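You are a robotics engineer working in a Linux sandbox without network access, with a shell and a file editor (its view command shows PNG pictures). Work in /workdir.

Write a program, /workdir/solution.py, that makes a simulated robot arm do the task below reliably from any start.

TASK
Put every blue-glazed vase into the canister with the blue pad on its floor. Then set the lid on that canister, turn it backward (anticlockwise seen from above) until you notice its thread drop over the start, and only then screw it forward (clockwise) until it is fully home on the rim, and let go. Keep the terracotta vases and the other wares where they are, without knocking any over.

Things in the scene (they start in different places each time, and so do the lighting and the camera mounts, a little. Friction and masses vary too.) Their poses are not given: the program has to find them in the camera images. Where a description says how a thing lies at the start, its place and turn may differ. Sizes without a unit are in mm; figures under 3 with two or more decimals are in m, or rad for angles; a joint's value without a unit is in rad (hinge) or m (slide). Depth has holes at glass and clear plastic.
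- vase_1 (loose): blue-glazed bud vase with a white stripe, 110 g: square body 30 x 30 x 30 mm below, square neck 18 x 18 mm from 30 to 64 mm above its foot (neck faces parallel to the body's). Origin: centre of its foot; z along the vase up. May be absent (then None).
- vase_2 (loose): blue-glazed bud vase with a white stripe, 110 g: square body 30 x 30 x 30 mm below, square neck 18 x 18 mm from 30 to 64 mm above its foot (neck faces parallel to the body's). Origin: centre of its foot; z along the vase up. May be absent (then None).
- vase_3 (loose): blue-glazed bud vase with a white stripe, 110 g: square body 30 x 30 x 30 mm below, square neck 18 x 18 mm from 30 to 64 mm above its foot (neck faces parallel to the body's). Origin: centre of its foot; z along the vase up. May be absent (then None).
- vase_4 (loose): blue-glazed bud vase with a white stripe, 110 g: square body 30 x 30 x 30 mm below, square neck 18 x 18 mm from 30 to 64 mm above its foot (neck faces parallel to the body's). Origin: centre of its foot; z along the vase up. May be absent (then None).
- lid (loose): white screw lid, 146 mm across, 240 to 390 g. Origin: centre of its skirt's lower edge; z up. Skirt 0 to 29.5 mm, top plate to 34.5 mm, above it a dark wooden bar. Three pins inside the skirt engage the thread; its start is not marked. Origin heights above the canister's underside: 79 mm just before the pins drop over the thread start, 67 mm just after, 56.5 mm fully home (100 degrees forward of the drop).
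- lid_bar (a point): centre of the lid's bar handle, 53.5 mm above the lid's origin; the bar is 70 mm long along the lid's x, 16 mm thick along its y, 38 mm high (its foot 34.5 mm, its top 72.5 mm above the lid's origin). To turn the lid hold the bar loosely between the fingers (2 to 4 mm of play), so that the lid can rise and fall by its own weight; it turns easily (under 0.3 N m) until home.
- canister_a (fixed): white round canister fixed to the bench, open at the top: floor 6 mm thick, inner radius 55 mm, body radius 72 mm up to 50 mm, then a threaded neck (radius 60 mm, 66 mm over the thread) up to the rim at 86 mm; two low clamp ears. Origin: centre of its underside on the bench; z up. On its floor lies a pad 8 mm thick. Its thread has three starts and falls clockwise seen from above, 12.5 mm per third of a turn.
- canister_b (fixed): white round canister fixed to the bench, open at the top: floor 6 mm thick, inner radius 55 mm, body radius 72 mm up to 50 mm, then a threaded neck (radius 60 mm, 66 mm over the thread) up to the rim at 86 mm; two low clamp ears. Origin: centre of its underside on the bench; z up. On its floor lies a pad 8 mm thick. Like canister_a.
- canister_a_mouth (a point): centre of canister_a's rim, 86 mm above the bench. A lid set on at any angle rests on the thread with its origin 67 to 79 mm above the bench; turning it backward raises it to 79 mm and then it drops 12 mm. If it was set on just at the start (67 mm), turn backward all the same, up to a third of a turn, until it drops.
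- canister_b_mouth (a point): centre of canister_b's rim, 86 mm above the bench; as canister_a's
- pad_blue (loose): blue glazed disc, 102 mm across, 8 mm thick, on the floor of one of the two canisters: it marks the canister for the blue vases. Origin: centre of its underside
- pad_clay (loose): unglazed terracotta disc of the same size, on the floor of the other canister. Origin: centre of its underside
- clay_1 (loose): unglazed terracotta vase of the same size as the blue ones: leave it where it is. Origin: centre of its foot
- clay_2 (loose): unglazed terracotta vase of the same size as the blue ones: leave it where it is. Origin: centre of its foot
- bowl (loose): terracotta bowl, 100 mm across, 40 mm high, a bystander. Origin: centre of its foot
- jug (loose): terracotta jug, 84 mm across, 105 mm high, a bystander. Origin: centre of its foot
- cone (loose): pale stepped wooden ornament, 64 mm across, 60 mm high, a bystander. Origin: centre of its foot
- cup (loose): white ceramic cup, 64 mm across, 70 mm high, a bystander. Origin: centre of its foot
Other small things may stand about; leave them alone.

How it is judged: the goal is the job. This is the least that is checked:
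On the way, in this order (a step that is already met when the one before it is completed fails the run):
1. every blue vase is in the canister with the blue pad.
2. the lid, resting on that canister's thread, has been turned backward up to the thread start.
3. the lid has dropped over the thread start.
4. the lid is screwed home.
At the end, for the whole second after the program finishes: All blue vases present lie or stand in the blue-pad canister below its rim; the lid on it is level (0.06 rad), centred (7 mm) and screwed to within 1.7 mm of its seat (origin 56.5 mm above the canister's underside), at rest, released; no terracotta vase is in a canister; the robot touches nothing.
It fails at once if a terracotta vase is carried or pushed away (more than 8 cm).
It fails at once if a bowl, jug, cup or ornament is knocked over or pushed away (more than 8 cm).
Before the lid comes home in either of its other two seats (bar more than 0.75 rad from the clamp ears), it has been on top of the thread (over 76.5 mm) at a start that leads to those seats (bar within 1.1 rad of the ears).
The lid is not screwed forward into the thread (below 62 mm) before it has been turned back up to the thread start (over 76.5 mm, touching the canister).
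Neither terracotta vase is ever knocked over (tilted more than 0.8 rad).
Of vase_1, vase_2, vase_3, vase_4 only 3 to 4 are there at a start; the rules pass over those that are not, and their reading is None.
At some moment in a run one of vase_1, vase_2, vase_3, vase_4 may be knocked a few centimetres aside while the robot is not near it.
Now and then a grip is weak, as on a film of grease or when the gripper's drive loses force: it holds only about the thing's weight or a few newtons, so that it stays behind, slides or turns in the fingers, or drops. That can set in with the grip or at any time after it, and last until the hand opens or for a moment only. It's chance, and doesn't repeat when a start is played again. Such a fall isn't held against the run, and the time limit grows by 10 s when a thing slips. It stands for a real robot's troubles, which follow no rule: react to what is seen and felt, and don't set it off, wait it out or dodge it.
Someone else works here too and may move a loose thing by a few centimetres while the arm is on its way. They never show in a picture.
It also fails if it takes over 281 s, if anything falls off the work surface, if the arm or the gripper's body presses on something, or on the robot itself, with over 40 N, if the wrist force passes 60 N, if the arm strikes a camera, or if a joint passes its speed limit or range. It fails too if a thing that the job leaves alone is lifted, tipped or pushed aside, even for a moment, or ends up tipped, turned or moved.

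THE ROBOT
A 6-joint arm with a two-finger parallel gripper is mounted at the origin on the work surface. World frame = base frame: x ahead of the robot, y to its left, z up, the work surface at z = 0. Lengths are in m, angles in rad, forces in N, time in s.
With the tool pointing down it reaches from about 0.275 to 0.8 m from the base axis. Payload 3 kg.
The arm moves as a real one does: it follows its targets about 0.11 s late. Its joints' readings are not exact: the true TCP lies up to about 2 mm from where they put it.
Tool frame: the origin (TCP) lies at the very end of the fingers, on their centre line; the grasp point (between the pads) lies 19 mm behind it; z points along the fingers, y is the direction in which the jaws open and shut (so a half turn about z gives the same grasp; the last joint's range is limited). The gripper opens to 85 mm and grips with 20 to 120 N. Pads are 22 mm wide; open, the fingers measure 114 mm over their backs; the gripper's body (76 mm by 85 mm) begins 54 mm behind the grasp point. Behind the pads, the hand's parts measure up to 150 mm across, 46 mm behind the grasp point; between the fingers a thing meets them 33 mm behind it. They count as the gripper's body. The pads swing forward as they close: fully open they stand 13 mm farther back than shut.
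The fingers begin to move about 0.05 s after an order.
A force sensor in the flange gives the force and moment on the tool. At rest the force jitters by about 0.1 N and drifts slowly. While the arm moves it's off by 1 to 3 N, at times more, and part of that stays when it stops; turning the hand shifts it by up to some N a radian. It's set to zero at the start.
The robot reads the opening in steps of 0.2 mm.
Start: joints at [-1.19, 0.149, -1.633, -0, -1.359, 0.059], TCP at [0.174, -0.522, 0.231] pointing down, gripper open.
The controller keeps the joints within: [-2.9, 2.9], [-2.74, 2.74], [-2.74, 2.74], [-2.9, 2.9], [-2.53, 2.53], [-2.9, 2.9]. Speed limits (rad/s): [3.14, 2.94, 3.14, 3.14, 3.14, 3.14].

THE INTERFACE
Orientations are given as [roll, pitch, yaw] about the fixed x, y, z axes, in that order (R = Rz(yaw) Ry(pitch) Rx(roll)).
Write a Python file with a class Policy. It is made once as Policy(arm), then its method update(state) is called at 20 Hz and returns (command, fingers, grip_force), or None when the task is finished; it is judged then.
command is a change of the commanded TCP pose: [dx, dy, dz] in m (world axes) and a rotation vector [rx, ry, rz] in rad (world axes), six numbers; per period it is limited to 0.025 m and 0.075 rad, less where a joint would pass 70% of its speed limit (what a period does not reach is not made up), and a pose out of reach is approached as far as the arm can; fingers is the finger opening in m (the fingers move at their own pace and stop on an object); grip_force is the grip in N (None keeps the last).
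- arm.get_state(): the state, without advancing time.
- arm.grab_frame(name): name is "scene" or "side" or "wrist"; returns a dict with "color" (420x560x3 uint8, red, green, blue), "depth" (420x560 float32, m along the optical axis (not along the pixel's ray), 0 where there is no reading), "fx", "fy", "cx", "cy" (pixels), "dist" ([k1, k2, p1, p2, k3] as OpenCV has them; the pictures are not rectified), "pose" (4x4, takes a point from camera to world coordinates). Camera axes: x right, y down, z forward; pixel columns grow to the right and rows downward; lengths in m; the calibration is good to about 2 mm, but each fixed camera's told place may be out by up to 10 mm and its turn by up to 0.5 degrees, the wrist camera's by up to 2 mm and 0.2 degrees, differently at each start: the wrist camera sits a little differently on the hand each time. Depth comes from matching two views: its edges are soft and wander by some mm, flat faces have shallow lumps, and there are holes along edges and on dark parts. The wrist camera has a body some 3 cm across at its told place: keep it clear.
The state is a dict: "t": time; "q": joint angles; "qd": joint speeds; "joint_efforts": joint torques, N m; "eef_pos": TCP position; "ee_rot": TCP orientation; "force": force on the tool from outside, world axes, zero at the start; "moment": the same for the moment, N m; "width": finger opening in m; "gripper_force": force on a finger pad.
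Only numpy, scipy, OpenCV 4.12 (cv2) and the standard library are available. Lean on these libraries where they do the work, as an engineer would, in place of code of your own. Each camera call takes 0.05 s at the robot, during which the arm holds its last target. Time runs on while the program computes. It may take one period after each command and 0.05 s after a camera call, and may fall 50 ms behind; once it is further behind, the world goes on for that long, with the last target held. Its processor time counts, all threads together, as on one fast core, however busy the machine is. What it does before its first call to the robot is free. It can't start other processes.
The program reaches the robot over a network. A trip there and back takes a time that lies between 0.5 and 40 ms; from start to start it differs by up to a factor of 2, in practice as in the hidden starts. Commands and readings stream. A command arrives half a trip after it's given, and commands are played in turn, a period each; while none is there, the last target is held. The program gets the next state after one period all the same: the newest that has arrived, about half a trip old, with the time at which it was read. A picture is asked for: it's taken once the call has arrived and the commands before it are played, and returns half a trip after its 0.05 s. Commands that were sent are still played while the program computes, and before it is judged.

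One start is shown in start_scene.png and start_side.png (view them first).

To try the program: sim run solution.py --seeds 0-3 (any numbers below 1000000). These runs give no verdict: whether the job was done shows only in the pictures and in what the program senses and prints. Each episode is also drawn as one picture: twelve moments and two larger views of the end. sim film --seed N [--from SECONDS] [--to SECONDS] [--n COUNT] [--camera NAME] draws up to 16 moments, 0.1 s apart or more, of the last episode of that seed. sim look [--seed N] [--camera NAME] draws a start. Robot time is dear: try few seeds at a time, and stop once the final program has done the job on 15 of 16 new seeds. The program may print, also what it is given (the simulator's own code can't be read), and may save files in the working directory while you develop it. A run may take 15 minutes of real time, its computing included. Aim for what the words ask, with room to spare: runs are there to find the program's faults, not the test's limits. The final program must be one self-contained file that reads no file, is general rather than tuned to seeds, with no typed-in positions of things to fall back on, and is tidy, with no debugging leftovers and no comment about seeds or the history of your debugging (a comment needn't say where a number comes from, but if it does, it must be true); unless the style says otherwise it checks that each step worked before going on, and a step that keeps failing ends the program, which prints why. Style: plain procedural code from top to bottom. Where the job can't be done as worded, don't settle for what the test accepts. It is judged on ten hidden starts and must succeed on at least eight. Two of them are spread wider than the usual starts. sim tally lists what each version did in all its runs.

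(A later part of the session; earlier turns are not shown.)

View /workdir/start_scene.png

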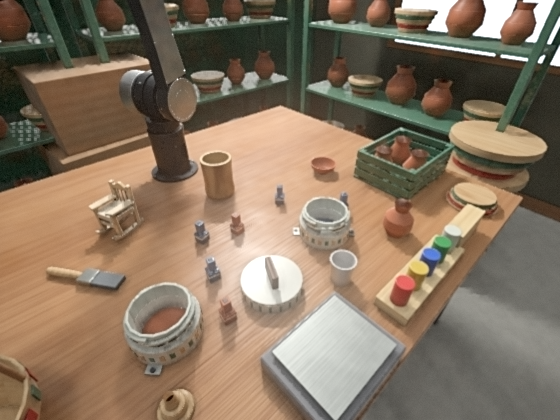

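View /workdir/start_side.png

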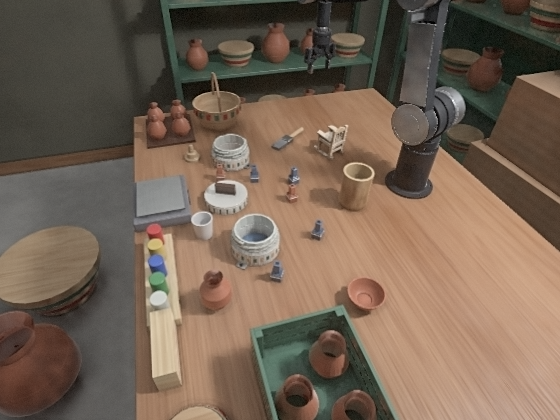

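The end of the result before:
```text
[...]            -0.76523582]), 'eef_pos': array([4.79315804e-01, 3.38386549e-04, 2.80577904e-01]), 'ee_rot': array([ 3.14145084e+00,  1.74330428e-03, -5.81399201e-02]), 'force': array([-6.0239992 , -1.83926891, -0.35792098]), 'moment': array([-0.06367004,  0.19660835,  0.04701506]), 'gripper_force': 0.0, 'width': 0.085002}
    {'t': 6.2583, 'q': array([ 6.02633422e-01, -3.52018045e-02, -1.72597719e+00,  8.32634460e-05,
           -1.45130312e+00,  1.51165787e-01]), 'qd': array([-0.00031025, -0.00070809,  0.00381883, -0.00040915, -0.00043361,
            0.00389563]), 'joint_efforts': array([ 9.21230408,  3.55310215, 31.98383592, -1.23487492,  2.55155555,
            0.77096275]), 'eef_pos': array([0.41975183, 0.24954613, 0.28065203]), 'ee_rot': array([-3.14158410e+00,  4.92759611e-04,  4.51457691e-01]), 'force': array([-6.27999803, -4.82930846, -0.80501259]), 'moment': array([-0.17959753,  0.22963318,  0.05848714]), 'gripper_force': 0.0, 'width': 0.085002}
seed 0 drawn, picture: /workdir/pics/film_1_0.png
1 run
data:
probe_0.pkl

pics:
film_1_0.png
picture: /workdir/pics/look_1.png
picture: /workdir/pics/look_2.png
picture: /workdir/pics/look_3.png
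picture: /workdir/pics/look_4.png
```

```bash
cd /workdir; cat > show.py <<'E'
import pickle,sys,cv2,numpy as np
def cloud(f):
    h,w=f['depth'].shape
    u,v=np.meshgrid(np.arange(w),np.arange(h))
    K=np.array([[f['fx'],0,f['cx']],[0,f['fy'],f['cy']],[0,0,1]])
    n=cv2.undistortPoints(np.stack([u,v],-1).reshape(-1,1,2).astype(np.float32),K,f['dist']).reshape(h,w,2)
    P=np.dstack([n,np.ones((h,w))])*f['depth'][...,None]
    return P@f['pose'][:3,:3].T+f['pose'][:3,3]
if __name__=='__main__':
    o=pickle.load(open(sys.argv[1],'rb'))
    rows=[]
    for n,f,st in o:
        z=cloud(f)[...,2]
        c=cv2.applyColorMap(np.clip((z+.01)/.12*255,0,255).astype(np.uint8),cv2.COLORMAP_TURBO); c[f['depth']==0]=0
        rows.append(np.hstack([f['color'][...,::-1],c]))
    cv2.imwrite('pics/a.png',np.vstack(rows[:3]));cv2.imwrite('pics/b.png',np.vstack(rows[3:]))
E
python3 show.py data/probe_0.pkl; python3 -c "
import cv2,numpy as np
a=[cv2.imread(f'pics/look_{i}.png') for i in (1,2,3,4)];print(a[0].shape)
cv2.imwrite('pics/c.png',np.vstack([np.hstack(a[:2]),np.hstack(a[2:])]))"
```

View /workdir/pics/a.png

View /workdir/pics/b.png

View /workdir/pics/c.png

```text
(420, 560, 3)
```

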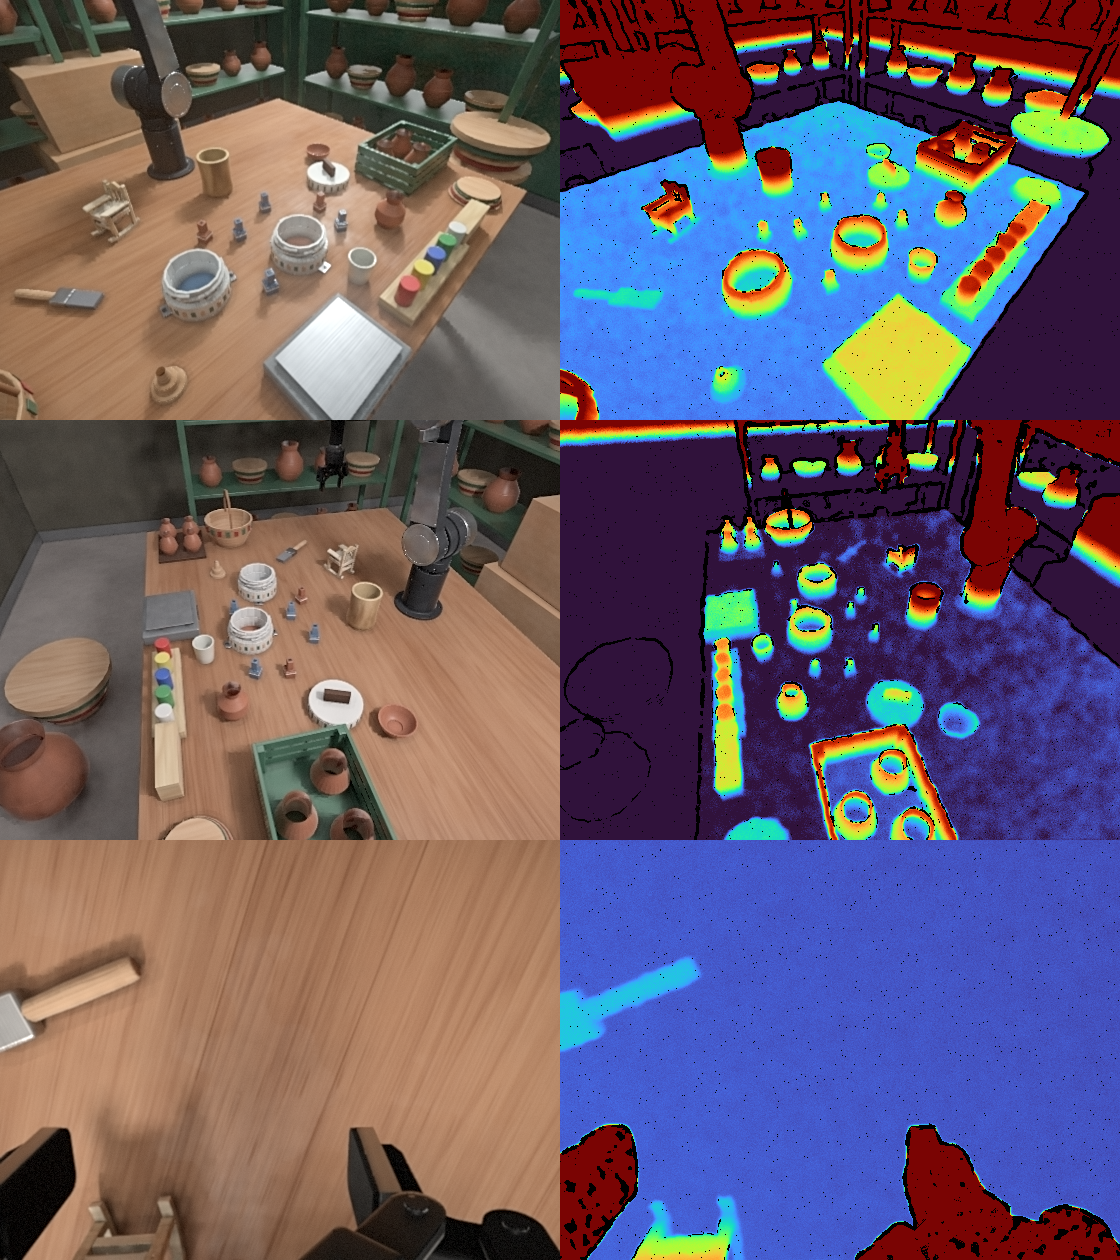

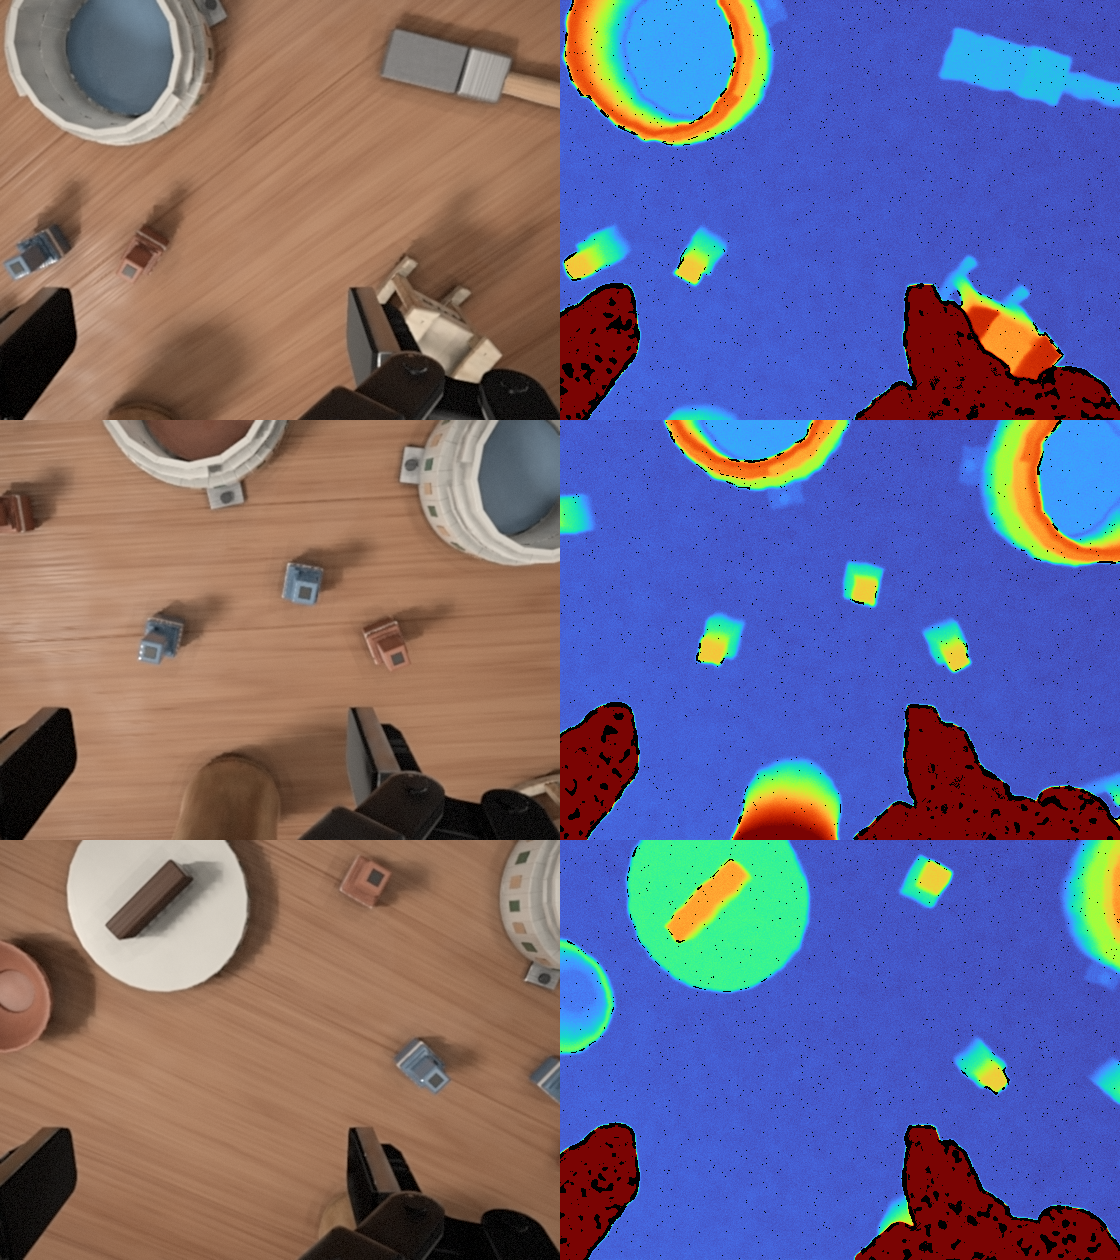

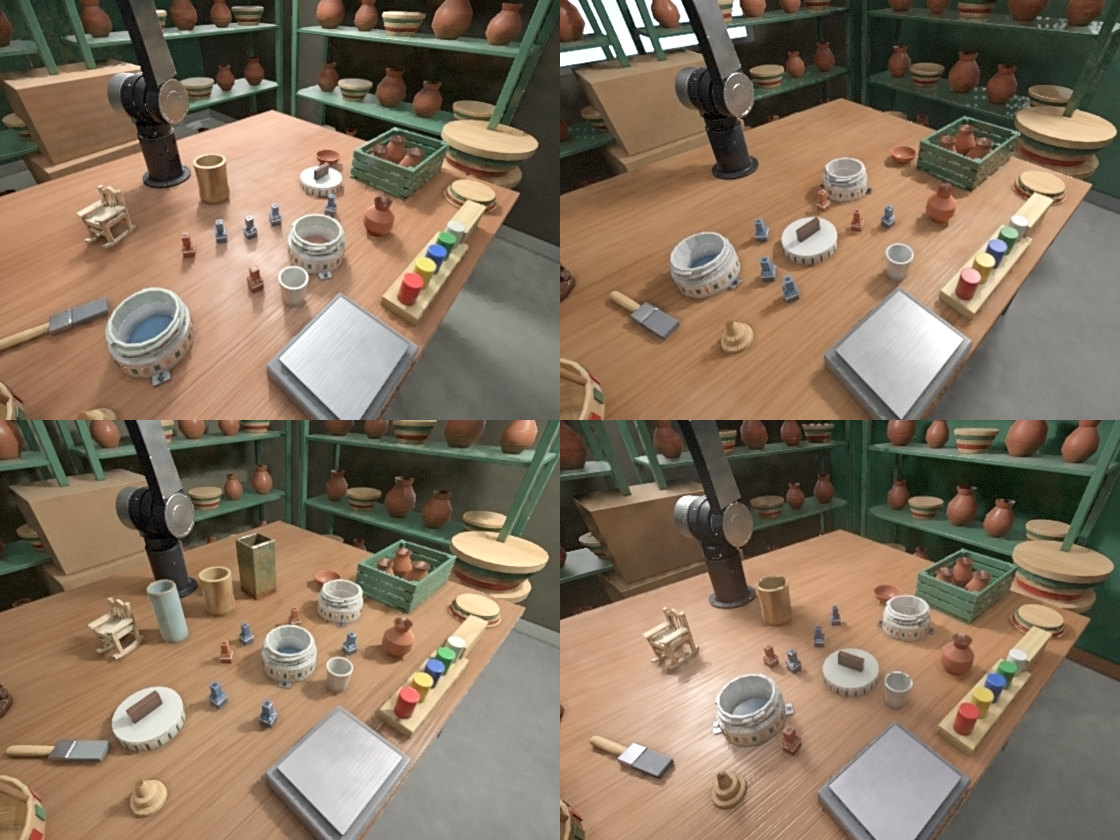

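```bash
cd /workdir; for s in 5 6 7 8 9 10 11 12 13; do sim look --seed $s >/dev/null; done; python3 -c "
import cv2,numpy as np
a=[cv2.imread(f'pics/look_{i}.png') for i in range(5,14)]
cv2.imwrite('pics/c.png',np.vstack([np.hstack(a[i:i+3]) for i in (0,3,6)]))"
cat > top.py <<'E'
import pickle,sys,cv2,numpy as np
from show import cloud
o=pickle.load(open(sys.argv[1],'rb'))
ims=[]
for grp in (o[:2],o[2:]):
    im=np.zeros((500,700,3),np.uint8)
    P=np.vstack([cloud(f)[f['depth']>0] for n,f,s in grp]);C=np.vstack([f['color'][f['depth']>0] for n,f,s in grp])
    i=((0.95-P[:,0])/.002).astype(int);j=((0.7-P[:,1])/.002).astype(int)
    k=(i>=0)&(i<500)&(j>=0)&(j<700)&(P[:,2]<.2)&(P[:,2]>-.03);od=np.argsort(P[k,2])
    im[i[k][od],j[k][od]]=C[k][od][:,::-1]
    for x in np.arange(0,1,.1): cv2.putText(im,'%.1f'%x,(0,int((.95-x)/.002)),0,.4,(0,255,0))
    for y in np.arange(-.6,.7,.1): cv2.putText(im,'|%.1f'%y,(int((.7-y)/.002),495),0,.4,(0,255,0))
    ims.append(im)
cv2.imwrite('pics/a.png',np.hstack(ims))
E
python3 top.py data/probe_0.pkl
```

View /workdir/pics/c.png

View /workdir/pics/a.png

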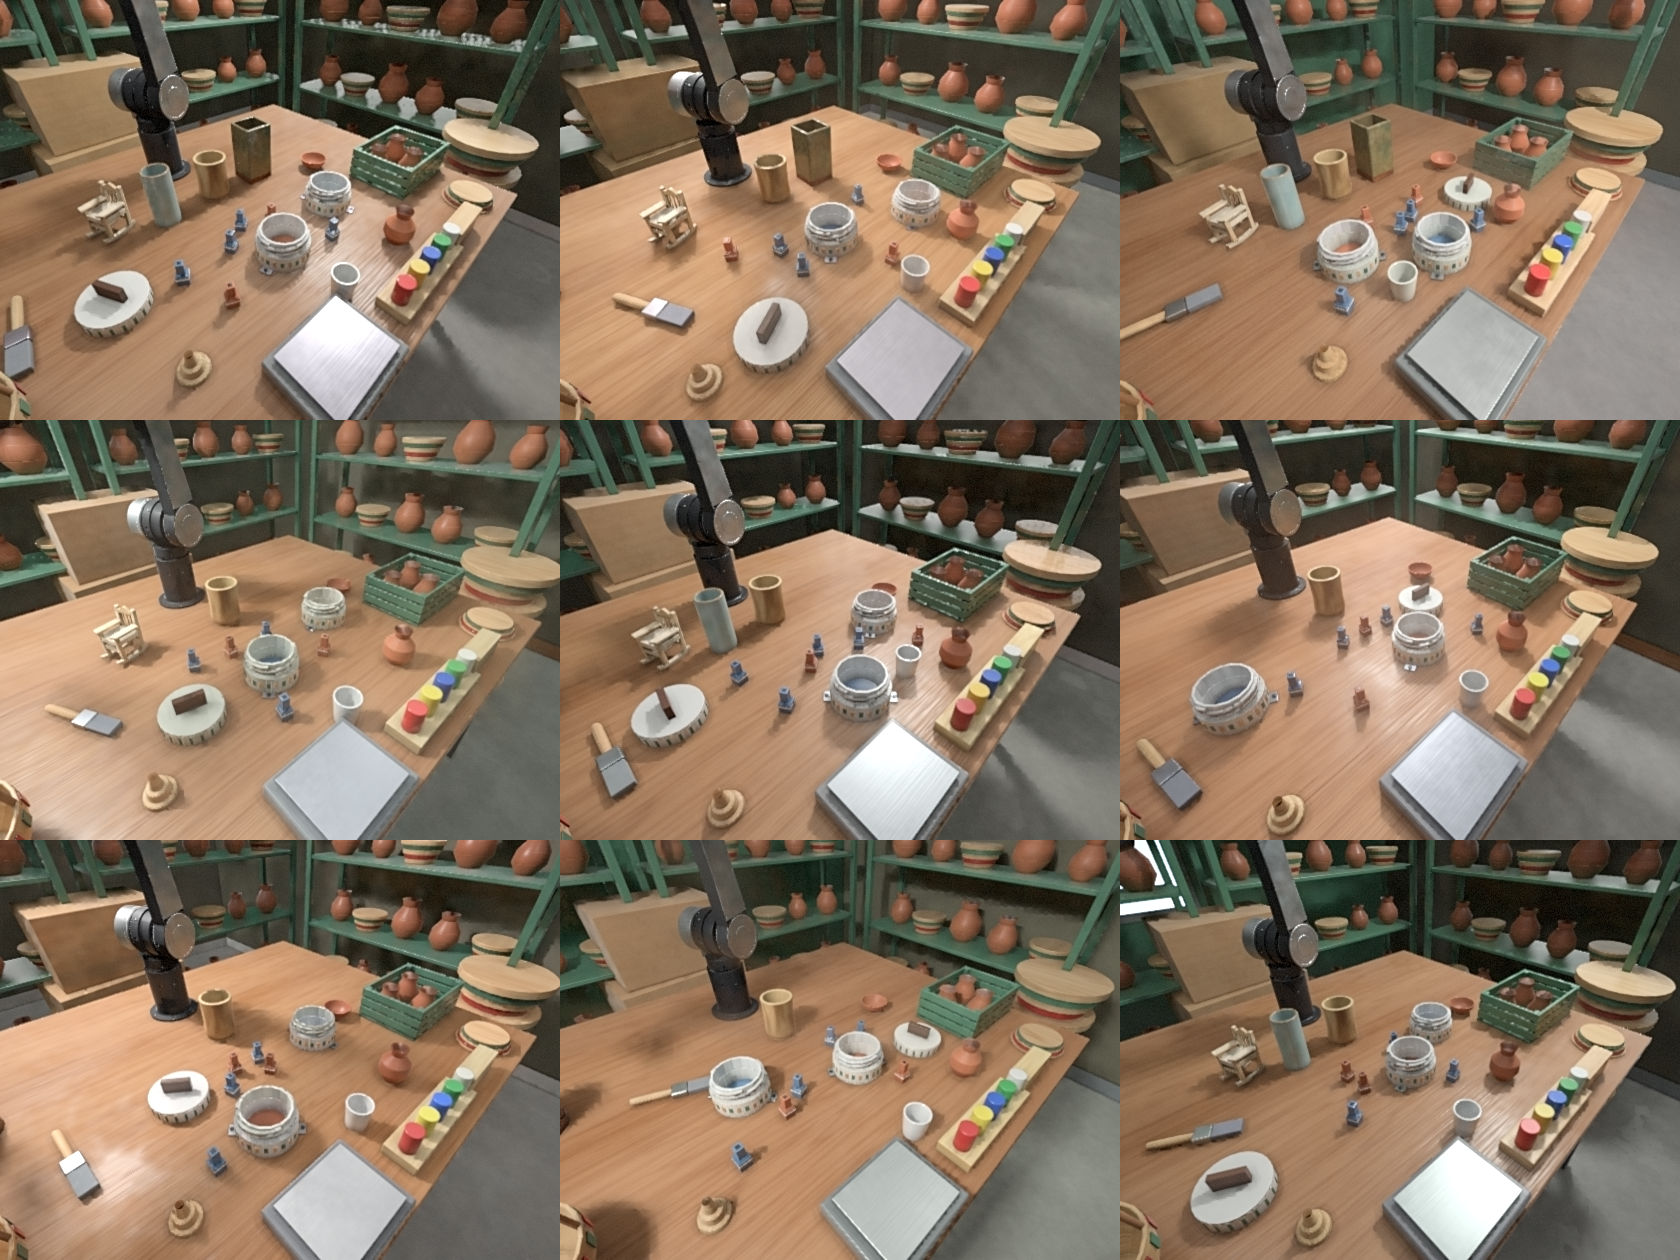

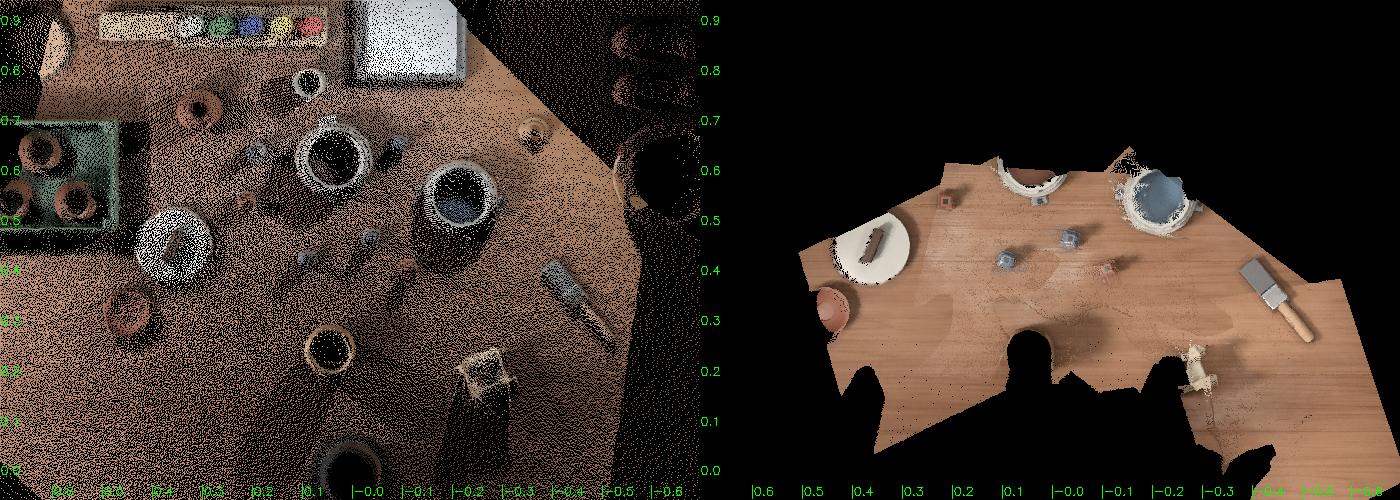

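```bash
cd /workdir; cat > probe.py <<'E'
import numpy as np, pickle, time, os
from scipy.spatial.transform import Rotation as Rot
class Policy:
    def __init__(s, arm):
        s.arm=arm; s.g=s.run(); s.st=None; s.log=[]
    def update(s, st):
        s.st=st; s.log.append(st)
        return next(s.g,None)
    def run(s):
        out=[]
        st=s.st
        p=np.array(st['eef_pos']); R=Rot.from_euler('xyz',st['ee_rot'])
        L=[([.62*np.cos(a),.62*np.sin(a),.36],a,0,.085) for a in (-.7,-.35,0,.35,.7)]
        L+=[([.45,.36,.2],.5,0,.085),([.45,.36,.2],-1.,0,.085),([.42,.09,.2],0,0,.085),([.42,.09,.15],0,0,.05),([.42,.09,.11],0,0,.026),([.465,-.035,.18],0,0,.0)]
        L+=[([.55,-.215,.2],y,0,.085) for y in (1.9,.33,-1.24,-2.8)]
        L+=[([.55,-.215,.13],-1.24,0,.085),([.55,-.215,.25],-.3,.6,.085),([.55,-.215,.25],-1.5,-.7,.085)]
        for tgt,y,tl,w in L:
            tgt=np.array(tgt);Rt=Rot.from_euler('xyz',[np.pi,tl,y])
            rv=(Rt*R.inv()).as_rotvec()
            n=int(max(np.linalg.norm(tgt-p)/.012,np.linalg.norm(rv)/.045,8))
            for d in np.diff(.5-.5*np.cos(np.linspace(0,np.pi,n+1))): yield np.r_[(tgt-p)*d,rv*d],w,40
            p=tgt;R=Rt
            for i in range(7): yield np.zeros(6),w,40
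            print(np.round(s.st['eef_pos']-p,4),np.round(s.st['force'],1),np.round(s.st['moment'],2),s.st['width'])
            out.append(('wrist',s.arm.grab_frame('wrist'),s.st))
        pickle.dump(out,open('data/probe_1.pkl','wb'));pickle.dump(s.log,open('data/log_1.pkl','wb'))
E
sim run probe.py --seeds 0; cat > show2.py <<'E'
import pickle,sys,cv2,numpy as np
from show import cloud
o=pickle.load(open(sys.argv[1],'rb'))
idx=eval(sys.argv[2]); ims=[o[i][1]['color'][...,::-1] for i in idx]
while len(ims)%3: ims.append(ims[0]*0)
cv2.imwrite('pics/a.png',np.vstack([np.hstack(ims[i:i+3]) for i in range(0,len(ims),3)]))
E
python3 show2.py data/probe_1.pkl '[0,2,4,5,8,9,10,11,13,15,16,17]'
```

View /workdir/pics/a.png

```text
seed 0: ran (30.13 s)
  peaks (forces smoothed over 0.04 s; joint_speed as a share of its limit): {'wrist_N': 1.81, 'joint_speed': 0.63}
  printed:
    [-0.0003 -0.      0.0009] [-2.8  0.2 -0.8] [0.01 0.11 0.03] 0.085002
    [0.     0.0001 0.0005] [-4.3 -1.3 -0.5] [-0.05  0.16  0.03] 0.085002
    [-0.0001 -0.0003  0.0005] [-5.4 -2.5 -0.6] [-0.08  0.19  0.05] 0.085002
    [-0.0002 -0.0002  0.0005] [-6.4 -4.3 -0.5] [-0.15  0.23  0.07] 0.085002
    [-0.0001 -0.0004  0.0005] [-6.6 -5.9 -0.5] [-0.19  0.23  0.08] 0.085002
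    [0.0001 0.0017 0.0014] [-6.  -4.8  0.1] [-0.17  0.2   0.06] 0.085002
    [ 0.0001 -0.0001  0.0007] [-2.  -0.4  0. ] [-0.01  0.07 -0.  ] 0.085002
    [ 0.0009 -0.0002  0.0008] [-6.4 -2.5 -0.8] [-0.07  0.22  0.05] 0.085002
    [-0.0001 -0.0004  0.0013] [-6.2 -2.3 -0.4] [-0.09  0.21  0.04] 0.050033999999999995
    [-0.0002 -0.001  -0.0002] [-5.  -2.4  0.1] [-0.08  0.17  0.05] 0.02604
    [-0.0008 -0.0003 -0.0005] [-6.3 -1.6 -0.2] [-0.06  0.21  0.06] 0.0
    [-0.     -0.0001  0.0004] [-2.7 -9.6  0.1] [-0.33  0.09  0.08] 0.085002
    [ 0.0001 -0.      0.0005] [-6.4 -4.4 -0.3] [-0.15  0.22  0.07] 0.085002
    [ 0.0001 -0.      0.0005] [ 0.4  0.6 -0.7] [ 0.01 -0.01  0.01] 0.085002
    [ 0.0004 -0.0008  0.0006] [ 4.  -5.3 -1.1] [-0.19 -0.13  0.03] 0.085002
    [-0.0001 -0.0011  0.0015] [-0.9  0.5 -0.1] [0.02 0.03 0.  ] 0.085002
    [-0.0004 -0.0005 -0.0008] [-4.7 -1.5  2.1] [-0.13 -0.19  0.08] 0.085002
    [ 0.0011 -0.0001  0.0023] [ 1.  -1.  -2.7] [0.47 0.04 0.01] 0.085002
seed 0 drawn, picture: /workdir/pics/film_2_0.png
1 run
```

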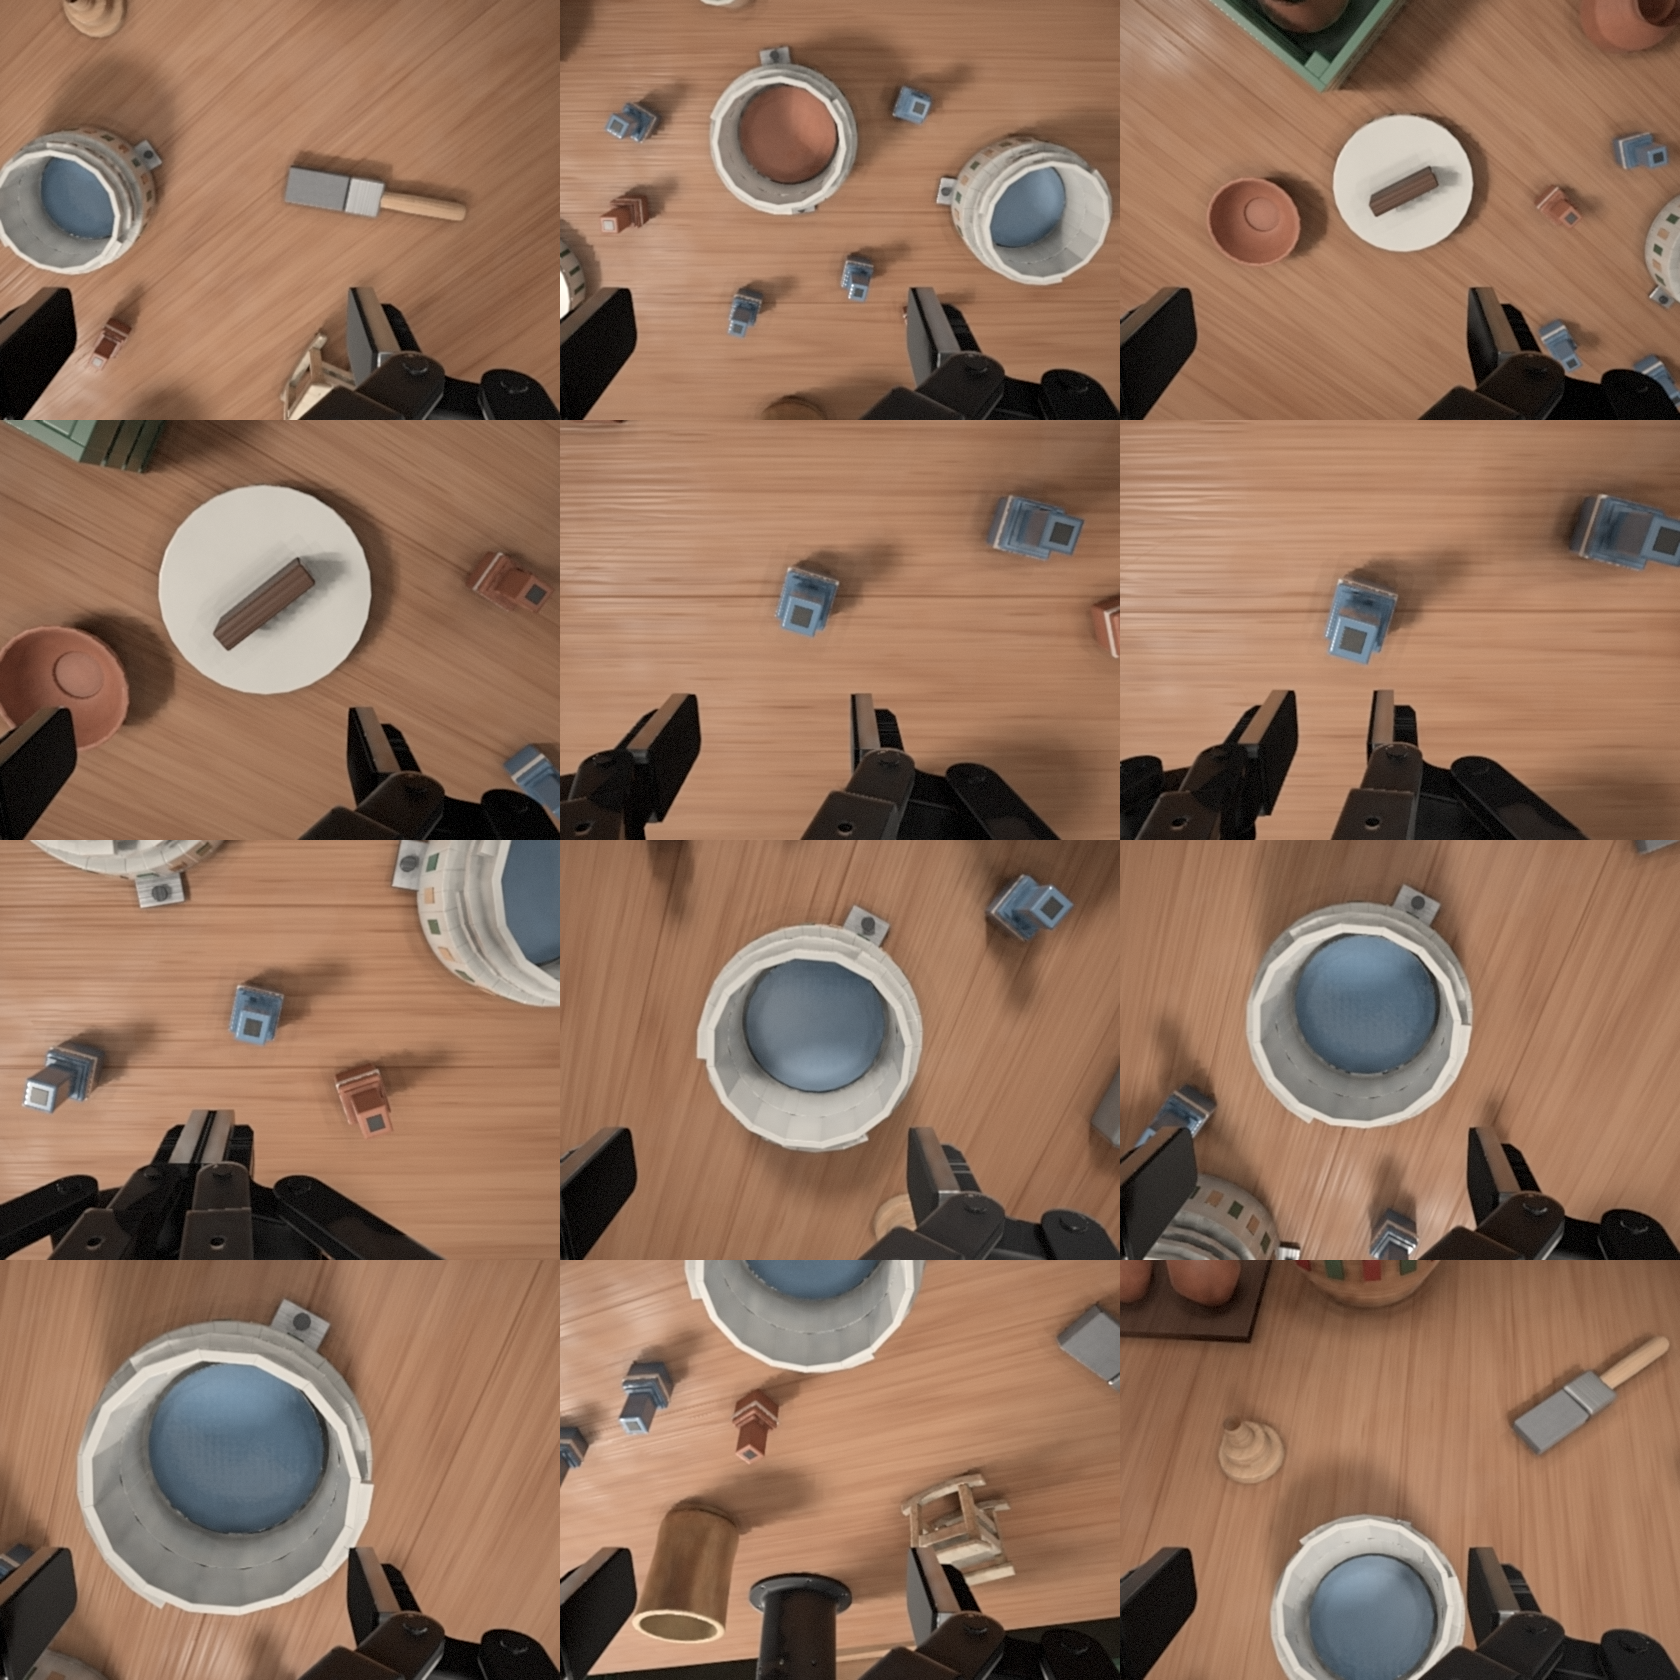

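```bash
cd /workdir; cat > an.py <<'E'
import pickle,cv2,numpy as np
from show import cloud
from scipy.spatial.transform import Rotation as Rot
from scipy.optimize import least_squares
o=pickle.load(open('data/probe_1.pkl','rb'))
def T(st):
    M=np.eye(4);M[:3,:3]=Rot.from_euler('xyz',st['ee_rot']).as_matrix();M[:3,3]=st['eef_pos'];return M
def scat(x,y,xr,yr,s,c=None):
    im=np.full((int((yr[1]-yr[0])*s),int((xr[1]-xr[0])*s),3),255,np.uint8)
    for g in range(int(np.ceil(xr[0]/10))*10,xr[1],10): im[:,int((g-xr[0])*s)]=220; cv2.putText(im,str(g),(int((g-xr[0])*s),10),0,.3,(0,0,255))
    for g in range(int(np.ceil(yr[0]/10))*10,yr[1],10): im[min(im.shape[0]-1,int((yr[1]-g)*s))]=220; cv2.putText(im,str(g),(0,int((yr[1]-g)*s)),0,.3,(0,0,255))
    i=((yr[1]-y)*s).astype(int);j=((x-xr[0])*s).astype(int);k=(i>=0)&(j>=0)&(i<im.shape[0])&(j<im.shape[1])
    im[i[k],j[k]]=0 if c is None else c[k]
    return im
if __name__=='__main__':
  ims=[]
  for i,(n,f,st) in enumerate(o):
    P=cloud(f)[f['depth']>0]; k=np.abs(P[:,2])<.006
    Q=P[k];c=Q.mean(0);A=np.c_[Q[:,:2]-c[:2],np.ones(len(Q))];w=np.linalg.lstsq(A,Q[:,2],rcond=None)[0]
    print(i,'plane',np.round(w*1e3,2),'sd',np.round(np.std(A@w-Q[:,2])*1e3,2),'cam',np.round((np.linalg.inv(T(st))@f['pose'])[:3,3]*1e3,2))
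    if i in(7,9,10):
        H=(P-st['eef_pos'])@T(st)[:3,:3]*1e3; H=H[H[:,2]<5]
        ims.append(scat(H[:,1],H[:,2],(-60,80),(-90,10),4))
  r1=np.hstack(ims);ims=[]
  for i in range(11,16):
    n,f,st=o[i];P=cloud(f)[f['depth']>0]
    k=(np.abs(P[:,2]-.086)<.004)&(np.hypot(P[:,0]-.55,P[:,1]+.215)<.09);Q=P[k]
    r=least_squares(lambda c:np.hypot(*(Q[:,:2]-c[:2]).T)-c[2],[.55,-.215,.06]).x
    print(i,np.round(r*1e3,2),np.median(Q[:,2]),np.percentile(Q[:,2],80))
    if i in (11,13,15):
        rr=np.hypot(*(P[:,:2]-r[:2]).T)*1e3
        ims.append((scat(rr,P[:,2]*1e3,(0,140),(-5,95),4),scat((Q[:,0]-r[0])*1e3,(Q[:,1]-r[1])*1e3,(-70,70),(-70,70),4)))
  r2=np.hstack([a for a,b in ims]);r3=np.hstack([b for a,b in ims])
  cv2.imwrite('pics/a.png',np.vstack([r1,r2,r3]))
  log=pickle.load(open('data/log_1.pkl','rb'))[::5]
  def fk(q,x):
    M=np.eye(4)
    for ax,a,t in (('z',q[0],[0,0,0]),('y',q[1],[x[0],0,x[1]]),('y',-q[2],[x[2],0,x[3]]),('z',q[3],[x[4],x[7],x[5]]),('y',-q[4],[0,0,0]),('z',q[5],[0,0,0])):
        N=np.eye(4);N[:3,3]=t;N[:3,:3]=Rot.from_euler(ax,a).as_matrix();M=M@N
    return (M@[0,0,x[6],1])[:3]
  r=least_squares(lambda x:np.concatenate([fk(s['q'],x)-s['eef_pos'] for s in log]),[0,.3,0,.4,0,.4,.3,0]);print(r.x,np.std(r.fun))
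  for n,f,st in o: print(np.round(st['q'],2))
E
python3 an.py
```

View /workdir/pics/a.png

```text
0 plane [1.   5.83 1.79] sd 0.99 cam [  70.2    22.65 -143.58]
1 plane [-1.06  5.79  1.83] sd 1.01 cam [  70.2    22.65 -143.58]
2 plane [-2.93  5.06  2.01] sd 1.02 cam [  70.2    22.65 -143.6 ]
3 plane [-4.32  3.55  2.01] sd 1.06 cam [  70.2    22.65 -143.58]
4 plane [-5.47  1.92  2.02] sd 1.02 cam [  70.2    22.65 -143.58]
5 plane [-5.24  2.41  1.69] sd 0.82 cam [  70.2    22.65 -143.58]
6 plane [-1.81  3.76  1.81] sd 0.8 cam [  70.2    22.65 -143.58]
7 plane [-3.56  4.48  1.85] sd 0.79 cam [  70.2    22.65 -143.58]
8 plane [-3.61  4.36  1.72] sd 0.75 cam [  70.2    22.65 -143.58]
9 plane [-3.5   4.26  1.62] sd 0.71 cam [  70.2    22.65 -143.58]
10 plane [-2.16  4.78  1.77] sd 0.83 cam [  70.2    22.65 -143.58]
11 plane [-2.01  1.04  1.69] sd 0.82 cam [  70.19   22.64 -143.59]
12 plane [-2.41  4.82  1.67] sd 0.82 cam [  70.2    22.65 -143.58]
13 plane [1.26 5.31 1.72] sd 0.82 cam [  70.2    22.65 -143.58]
14 plane [1.67 1.77 1.81] sd 0.83 cam [  70.2    22.65 -143.58]
15 plane [1.29 5.21 1.59] sd 0.79 cam [  70.2    22.65 -143.58]
16 plane [-0.06  6.03  2.58] sd 0.99 cam [  70.2    22.65 -143.58]
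17 plane [-0.91  3.63 -0.58] sd 1.01 cam [  70.2    22.65 -143.58]
11 [ 556.33 -220.79   58.06] 0.08624029743941794 0.08743432055113715
12 [ 555.25 -220.93   58.16] 0.08619908729399442 0.08741016848788045
13 [ 554.8  -220.06   58.09] 0.0862436309186847 0.08743643784481589
14 [ 555.77 -219.67   58.1 ] 0.08622663158764979 0.08744747875873216
15 [ 554.54 -220.58   57.74] 0.08654149051312865 0.08759015449680546
[ 5.29729095e-03  2.81107815e-01  4.42970505e-04  3.77069830e-01
 -1.27488408e-03  4.98442696e-01  3.18107742e-01 -3.20084181e-02] 0.0033728665939135464
[-0.65  0.31 -1.18  0.   -1.64  0.05]
[-0.3   0.31 -1.18  0.   -1.64  0.05]
[ 0.05  0.31 -1.18  0.   -1.64  0.05]
[ 0.4   0.31 -1.18  0.   -1.64  0.05]
[ 0.75  0.31 -1.18  0.   -1.64  0.05]
[ 0.73  0.24 -1.59  0.   -1.31  0.23]
[ 0.73  0.24 -1.6  -0.   -1.31  1.73]
[ 0.29 -0.15 -2.   -0.   -1.29  0.29]
[ 0.29 -0.11 -2.06 -0.   -1.19  0.29]
[ 0.29 -0.05 -2.1  -0.   -1.1   0.29]
[-0.01 -0.04 -1.93  0.   -1.24 -0.01]
[-0.32  0.27 -1.55  0.   -1.32 -2.22]
[-0.32  0.27 -1.55  0.   -1.32 -0.65]
[-0.32  0.27 -1.55  0.   -1.32  0.92]
[-0.32  0.27 -1.55 -0.   -1.32  2.48]
[-0.32  0.33 -1.63 -0.   -1.18  0.92]
[-0.31  0.78 -0.86 -0.01 -2.1  -0.02]
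[ 0.02  0.15 -1.81 -0.75 -1.24  1.79]
```

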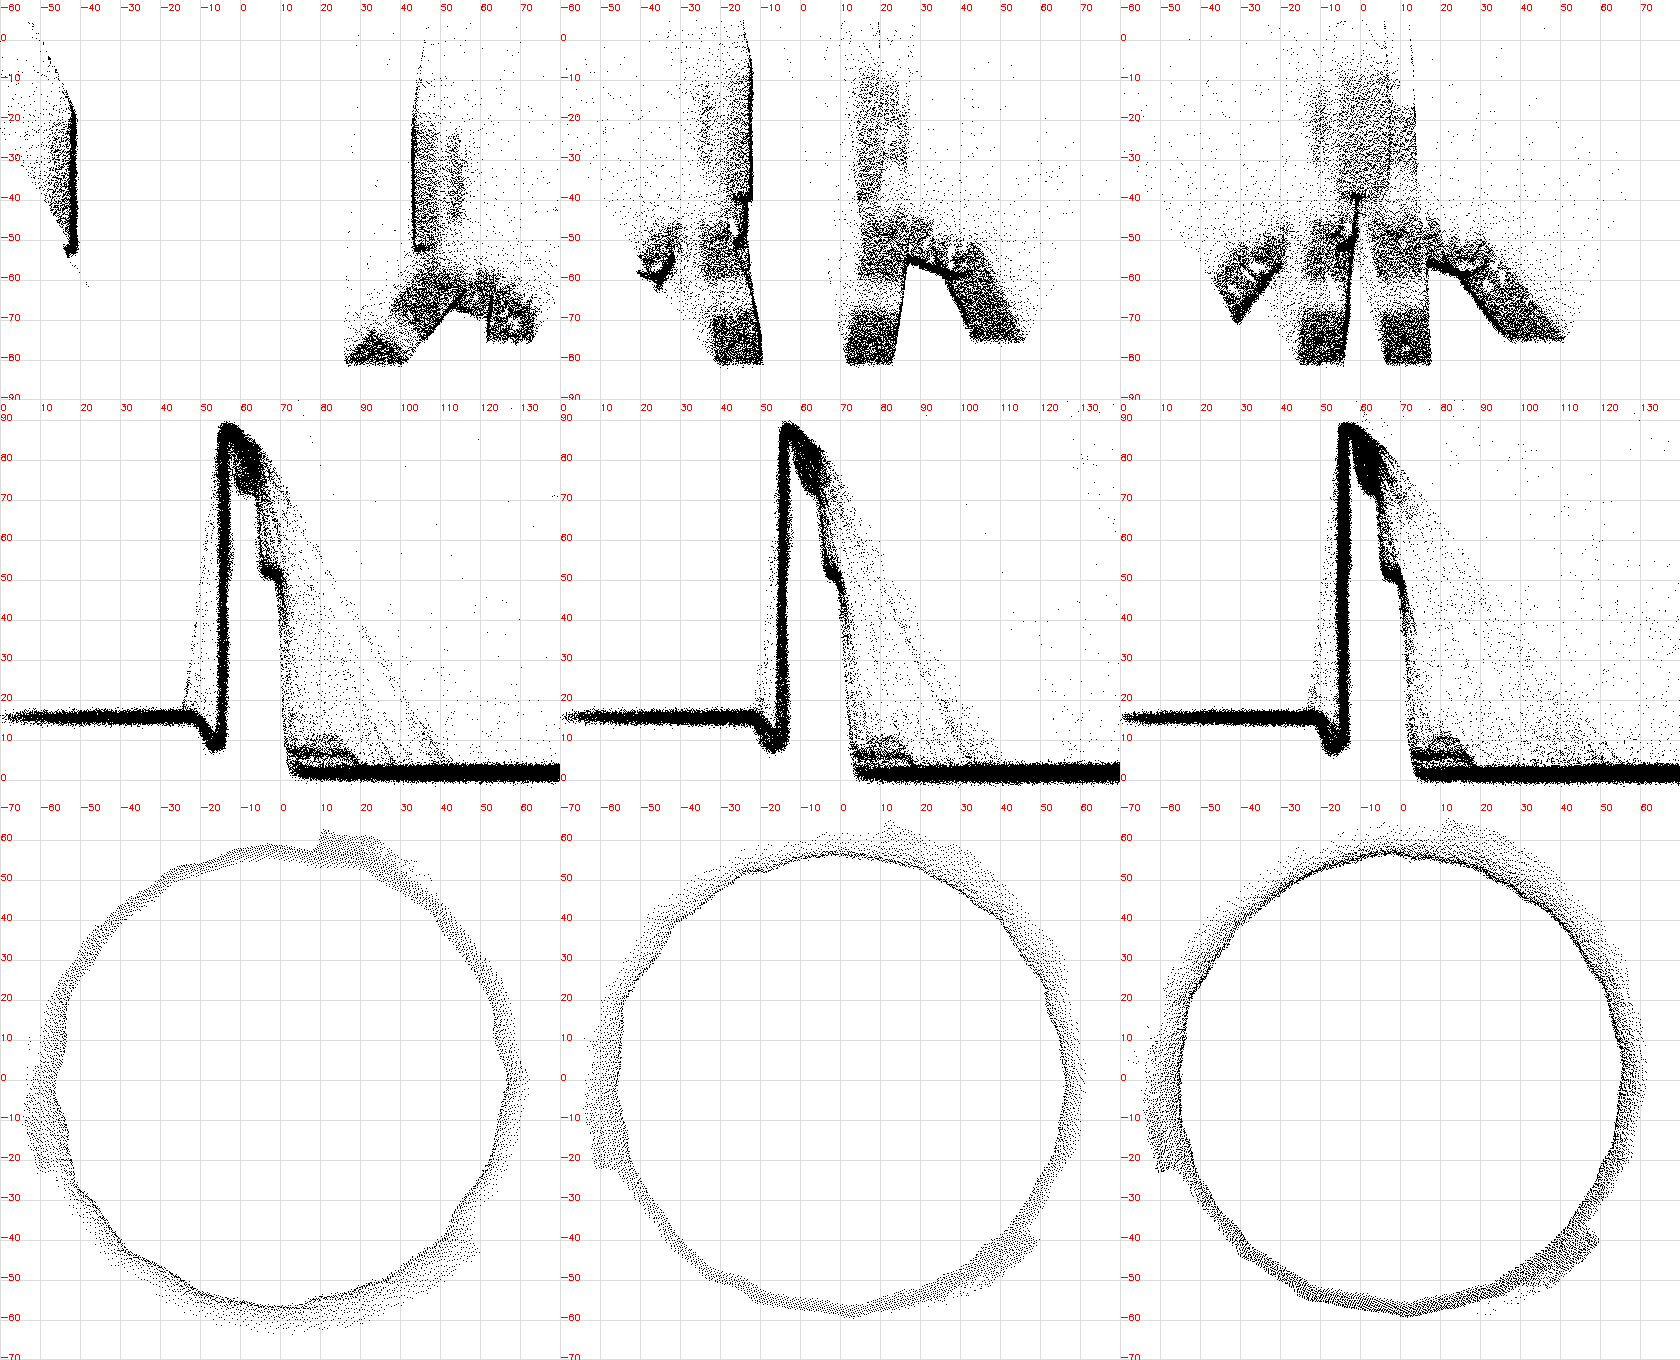

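```bash
cd /workdir; cat > kin.py <<'E'
import pickle,numpy as np
from scipy.spatial.transform import Rotation as Rot
from scipy.optimize import least_squares
full=pickle.load(open('data/log_1.pkl','rb'));log=full[::5]
for s4 in (1,-1):
  def fk(q,x):
    M=np.eye(4)
    for ax,a,t in (('z',q[0],[0,0,0]),('y',q[1],[x[0],x[8],x[1]]),('y',-q[2],[x[2],0,x[3]]),('z',s4*q[3],[x[4],0,x[5]]),('y',-q[4],[0,x[7],0]),('z',q[5],[0,0,0])):
        N=np.eye(4);N[:3,3]=t;N[:3,:3]=Rot.from_euler(ax,a).as_matrix();M=M@N
    return M
  r=least_squares(lambda x:np.concatenate([(fk(s['q'],x)@[0,0,x[6],1])[:3]-s['eef_pos'] for s in log]),[0,.3,0,.4,0,.4,.3,0,0]);print(np.round(r.x,4),np.std(r.fun))
  s=full[-1];print(np.round(fk(s['q'],r.x)[:3,:3].T@Rot.from_euler('xyz',s['ee_rot']).as_matrix(),3))
for s in full[225:275]: print(round(s['t'],2),np.round(s['eef_pos']*1e3,1),np.round(s['force'],1),np.round(s['moment'][2],3),s['width'])
E
python3 kin.py
```

```text
[ 0.      0.283  -0.      0.3768 -0.      0.5043  0.3186 -0.0504  0.0181] 5.052592037331462e-11
[[-1. -0. -0.]
 [ 0. -1. -0.]
 [-0.  0.  1.]]
[-0.0162  0.1886  0.0356  0.1972  0.0565  0.5286 -0.0165  0.2219 -0.2587] 0.021354340586894466
[[-0.113 -0.504 -0.856]
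 [ 0.148 -0.861  0.487]
 [-0.982 -0.072  0.172]]
11.67 [419.1  89.3 194.9] [-6.2 -3.1  0.9] 0.057 0.065844
11.72 [420.1  89.6 188.4] [-5.2 -2.8  1.1] 0.037 0.058589999999999996
11.77 [420.4  89.7 179.7] [-5.8 -2.4 -0.4] 0.051 0.051336
11.82 [419.9  89.6 170.6] [-6.3 -2.6 -0.4] 0.056 0.050033999999999995
11.87 [419.4  89.4 162.5] [-6.9 -2.3 -1.5] 0.058 0.050033999999999995
11.92 [419.   89.3 156.6] [-4.9 -2.1 -0.6] 0.036 0.050033999999999995
11.97 [419.   89.3 153.3] [-5.9 -2.4 -1.5] 0.052 0.050033999999999995
12.02 [419.2  89.3 152.1] [-6.  -3.3 -1. ] 0.048 0.050033999999999995
12.07 [419.5  89.4 151.7] [-5.6 -3.1 -0.6] 0.053 0.050033999999999995
12.12 [419.7  89.5 151.5] [-5.6 -2.5 -0.2] 0.051 0.050033999999999995
12.17 [419.8  89.5 151.4] [-6.  -2.6 -0.5] 0.062 0.050033999999999995
12.22 [419.9  89.6 151.3] [-6.2 -2.3 -0.4] 0.039 0.050033999999999995
12.32 [420.   89.6 151. ] [-6.2 -2.1 -0.3] 0.049 0.050033999999999995
12.37 [420.3  89.7 150.6] [-6.4 -2.1  0.5] 0.055 0.044081999999999996
12.42 [421.   89.9 149.1] [-6.9 -2.1  0.2] 0.063 0.036828
12.47 [421.4  90.  145.2] [-5.7 -1.7  1.2] 0.042 0.029202
12.52 [421.5  90.  139.1] [-5.9 -1.8 -0.2] 0.053 0.02604
12.57 [421.1  89.9 131.6] [-5.6 -1.3  0.1] 0.044 0.02604
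12.62 [420.5  89.7 123.9] [-6.5 -2.4 -0. ] 0.05 0.02604
12.67 [419.9  89.6 117.2] [-6.4 -2.7 -1.4] 0.042 0.02604
12.72 [419.4  89.4 112.6] [-6.  -2.3 -1.4] 0.044 0.02604
12.77 [419.2  89.2 110.3] [-5.6 -1.7 -0.6] 0.044 0.02604
12.82 [419.4  89.  109.8] [-5.1 -1.9 -0.5] 0.044 0.02604
12.87 [419.6  89.  109.8] [-5.4 -2.4  0. ] 0.046 0.02604
12.92 [419.7  89.  109.8] [-5.5 -2.5 -0. ] 0.04 0.02604
12.97 [419.8  89.  109.8] [-5.4 -2.7  0.4] 0.045 0.02604
13.02 [419.8  89.  109.8] [-5.  -2.4  0.1] 0.045 0.02604
13.12 [419.9  89.  109.8] [-5.2 -2.3  0.1] 0.049 0.02604
13.17 [420.   88.3 109.8] [-6.4 -1.3  0.3] 0.045 0.020087999999999998
13.22 [420.5  85.6 109.8] [-5.8 -1.2 -0.7] 0.041 0.012648
13.27 [421.3  79.6 110.9] [-7.  -0.9 -1.7] 0.04 0.005208
13.32 [423.4  70.4 114.7] [-7.  -1.4 -0.8] 0.056 0.000186
13.37 [427.6  58.5 121.2] [-6.4 -1.  -1.6] 0.058 0.0
13.42 [433.3  44.7 129.5] [-5.8 -0.7 -0.8] 0.046 0.0
13.47 [439.6  29.6 138.9] [-6.8 -1.9 -0.5] 0.056 0.0
13.52 [446.1  14.2 149.3] [-6.7 -1.2 -0.3] 0.056 0.0
13.57 [ 4.521e+02 -4.000e-01  1.592e+02] [-6.4 -2.8  0.3] 0.043 0.0
13.62 [457.2 -13.3 167.3] [-6.  -3.1 -1.1] 0.049 0.0
13.67 [460.9 -23.5 173.2] [-4.9 -2.5  0.8] 0.044 0.0
13.72 [463.2 -30.3 176.7] [-5.3 -2.9 -0.4] 0.041 0.0
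13.77 [464.1 -33.8 178.3] [-5.6 -2.8 -0.1] 0.041 0.0
13.82 [464.1 -35.1 178.8] [-5.8 -2.7 -0.1] 0.057 0.0
13.87 [464.  -35.3 178.8] [-6.4 -1.7  0.2] 0.056 0.0
13.92 [463.9 -35.3 178.9] [-6.6 -1.7 -0.2] 0.065 0.0
13.97 [464.  -35.3 179.2] [-7.  -1.7  0.2] 0.06 0.0
14.02 [464.2 -35.3 179.5] [-6.3 -1.6 -0.2] 0.056 0.0
14.12 [464.6 -35.3 180. ] [-6.2 -2.  -0.1] 0.054 0.0
14.17 [464.8 -35.3 180.1] [-6.3 -1.7  0.1] 0.05 0.005952
14.22 [465.1 -35.3 180.3] [-6.5 -2.2 -0.4] 0.052 0.013392
14.27 [465.5 -35.7 180.5] [-6.9 -2.3 -0.5] 0.049 0.020832
```

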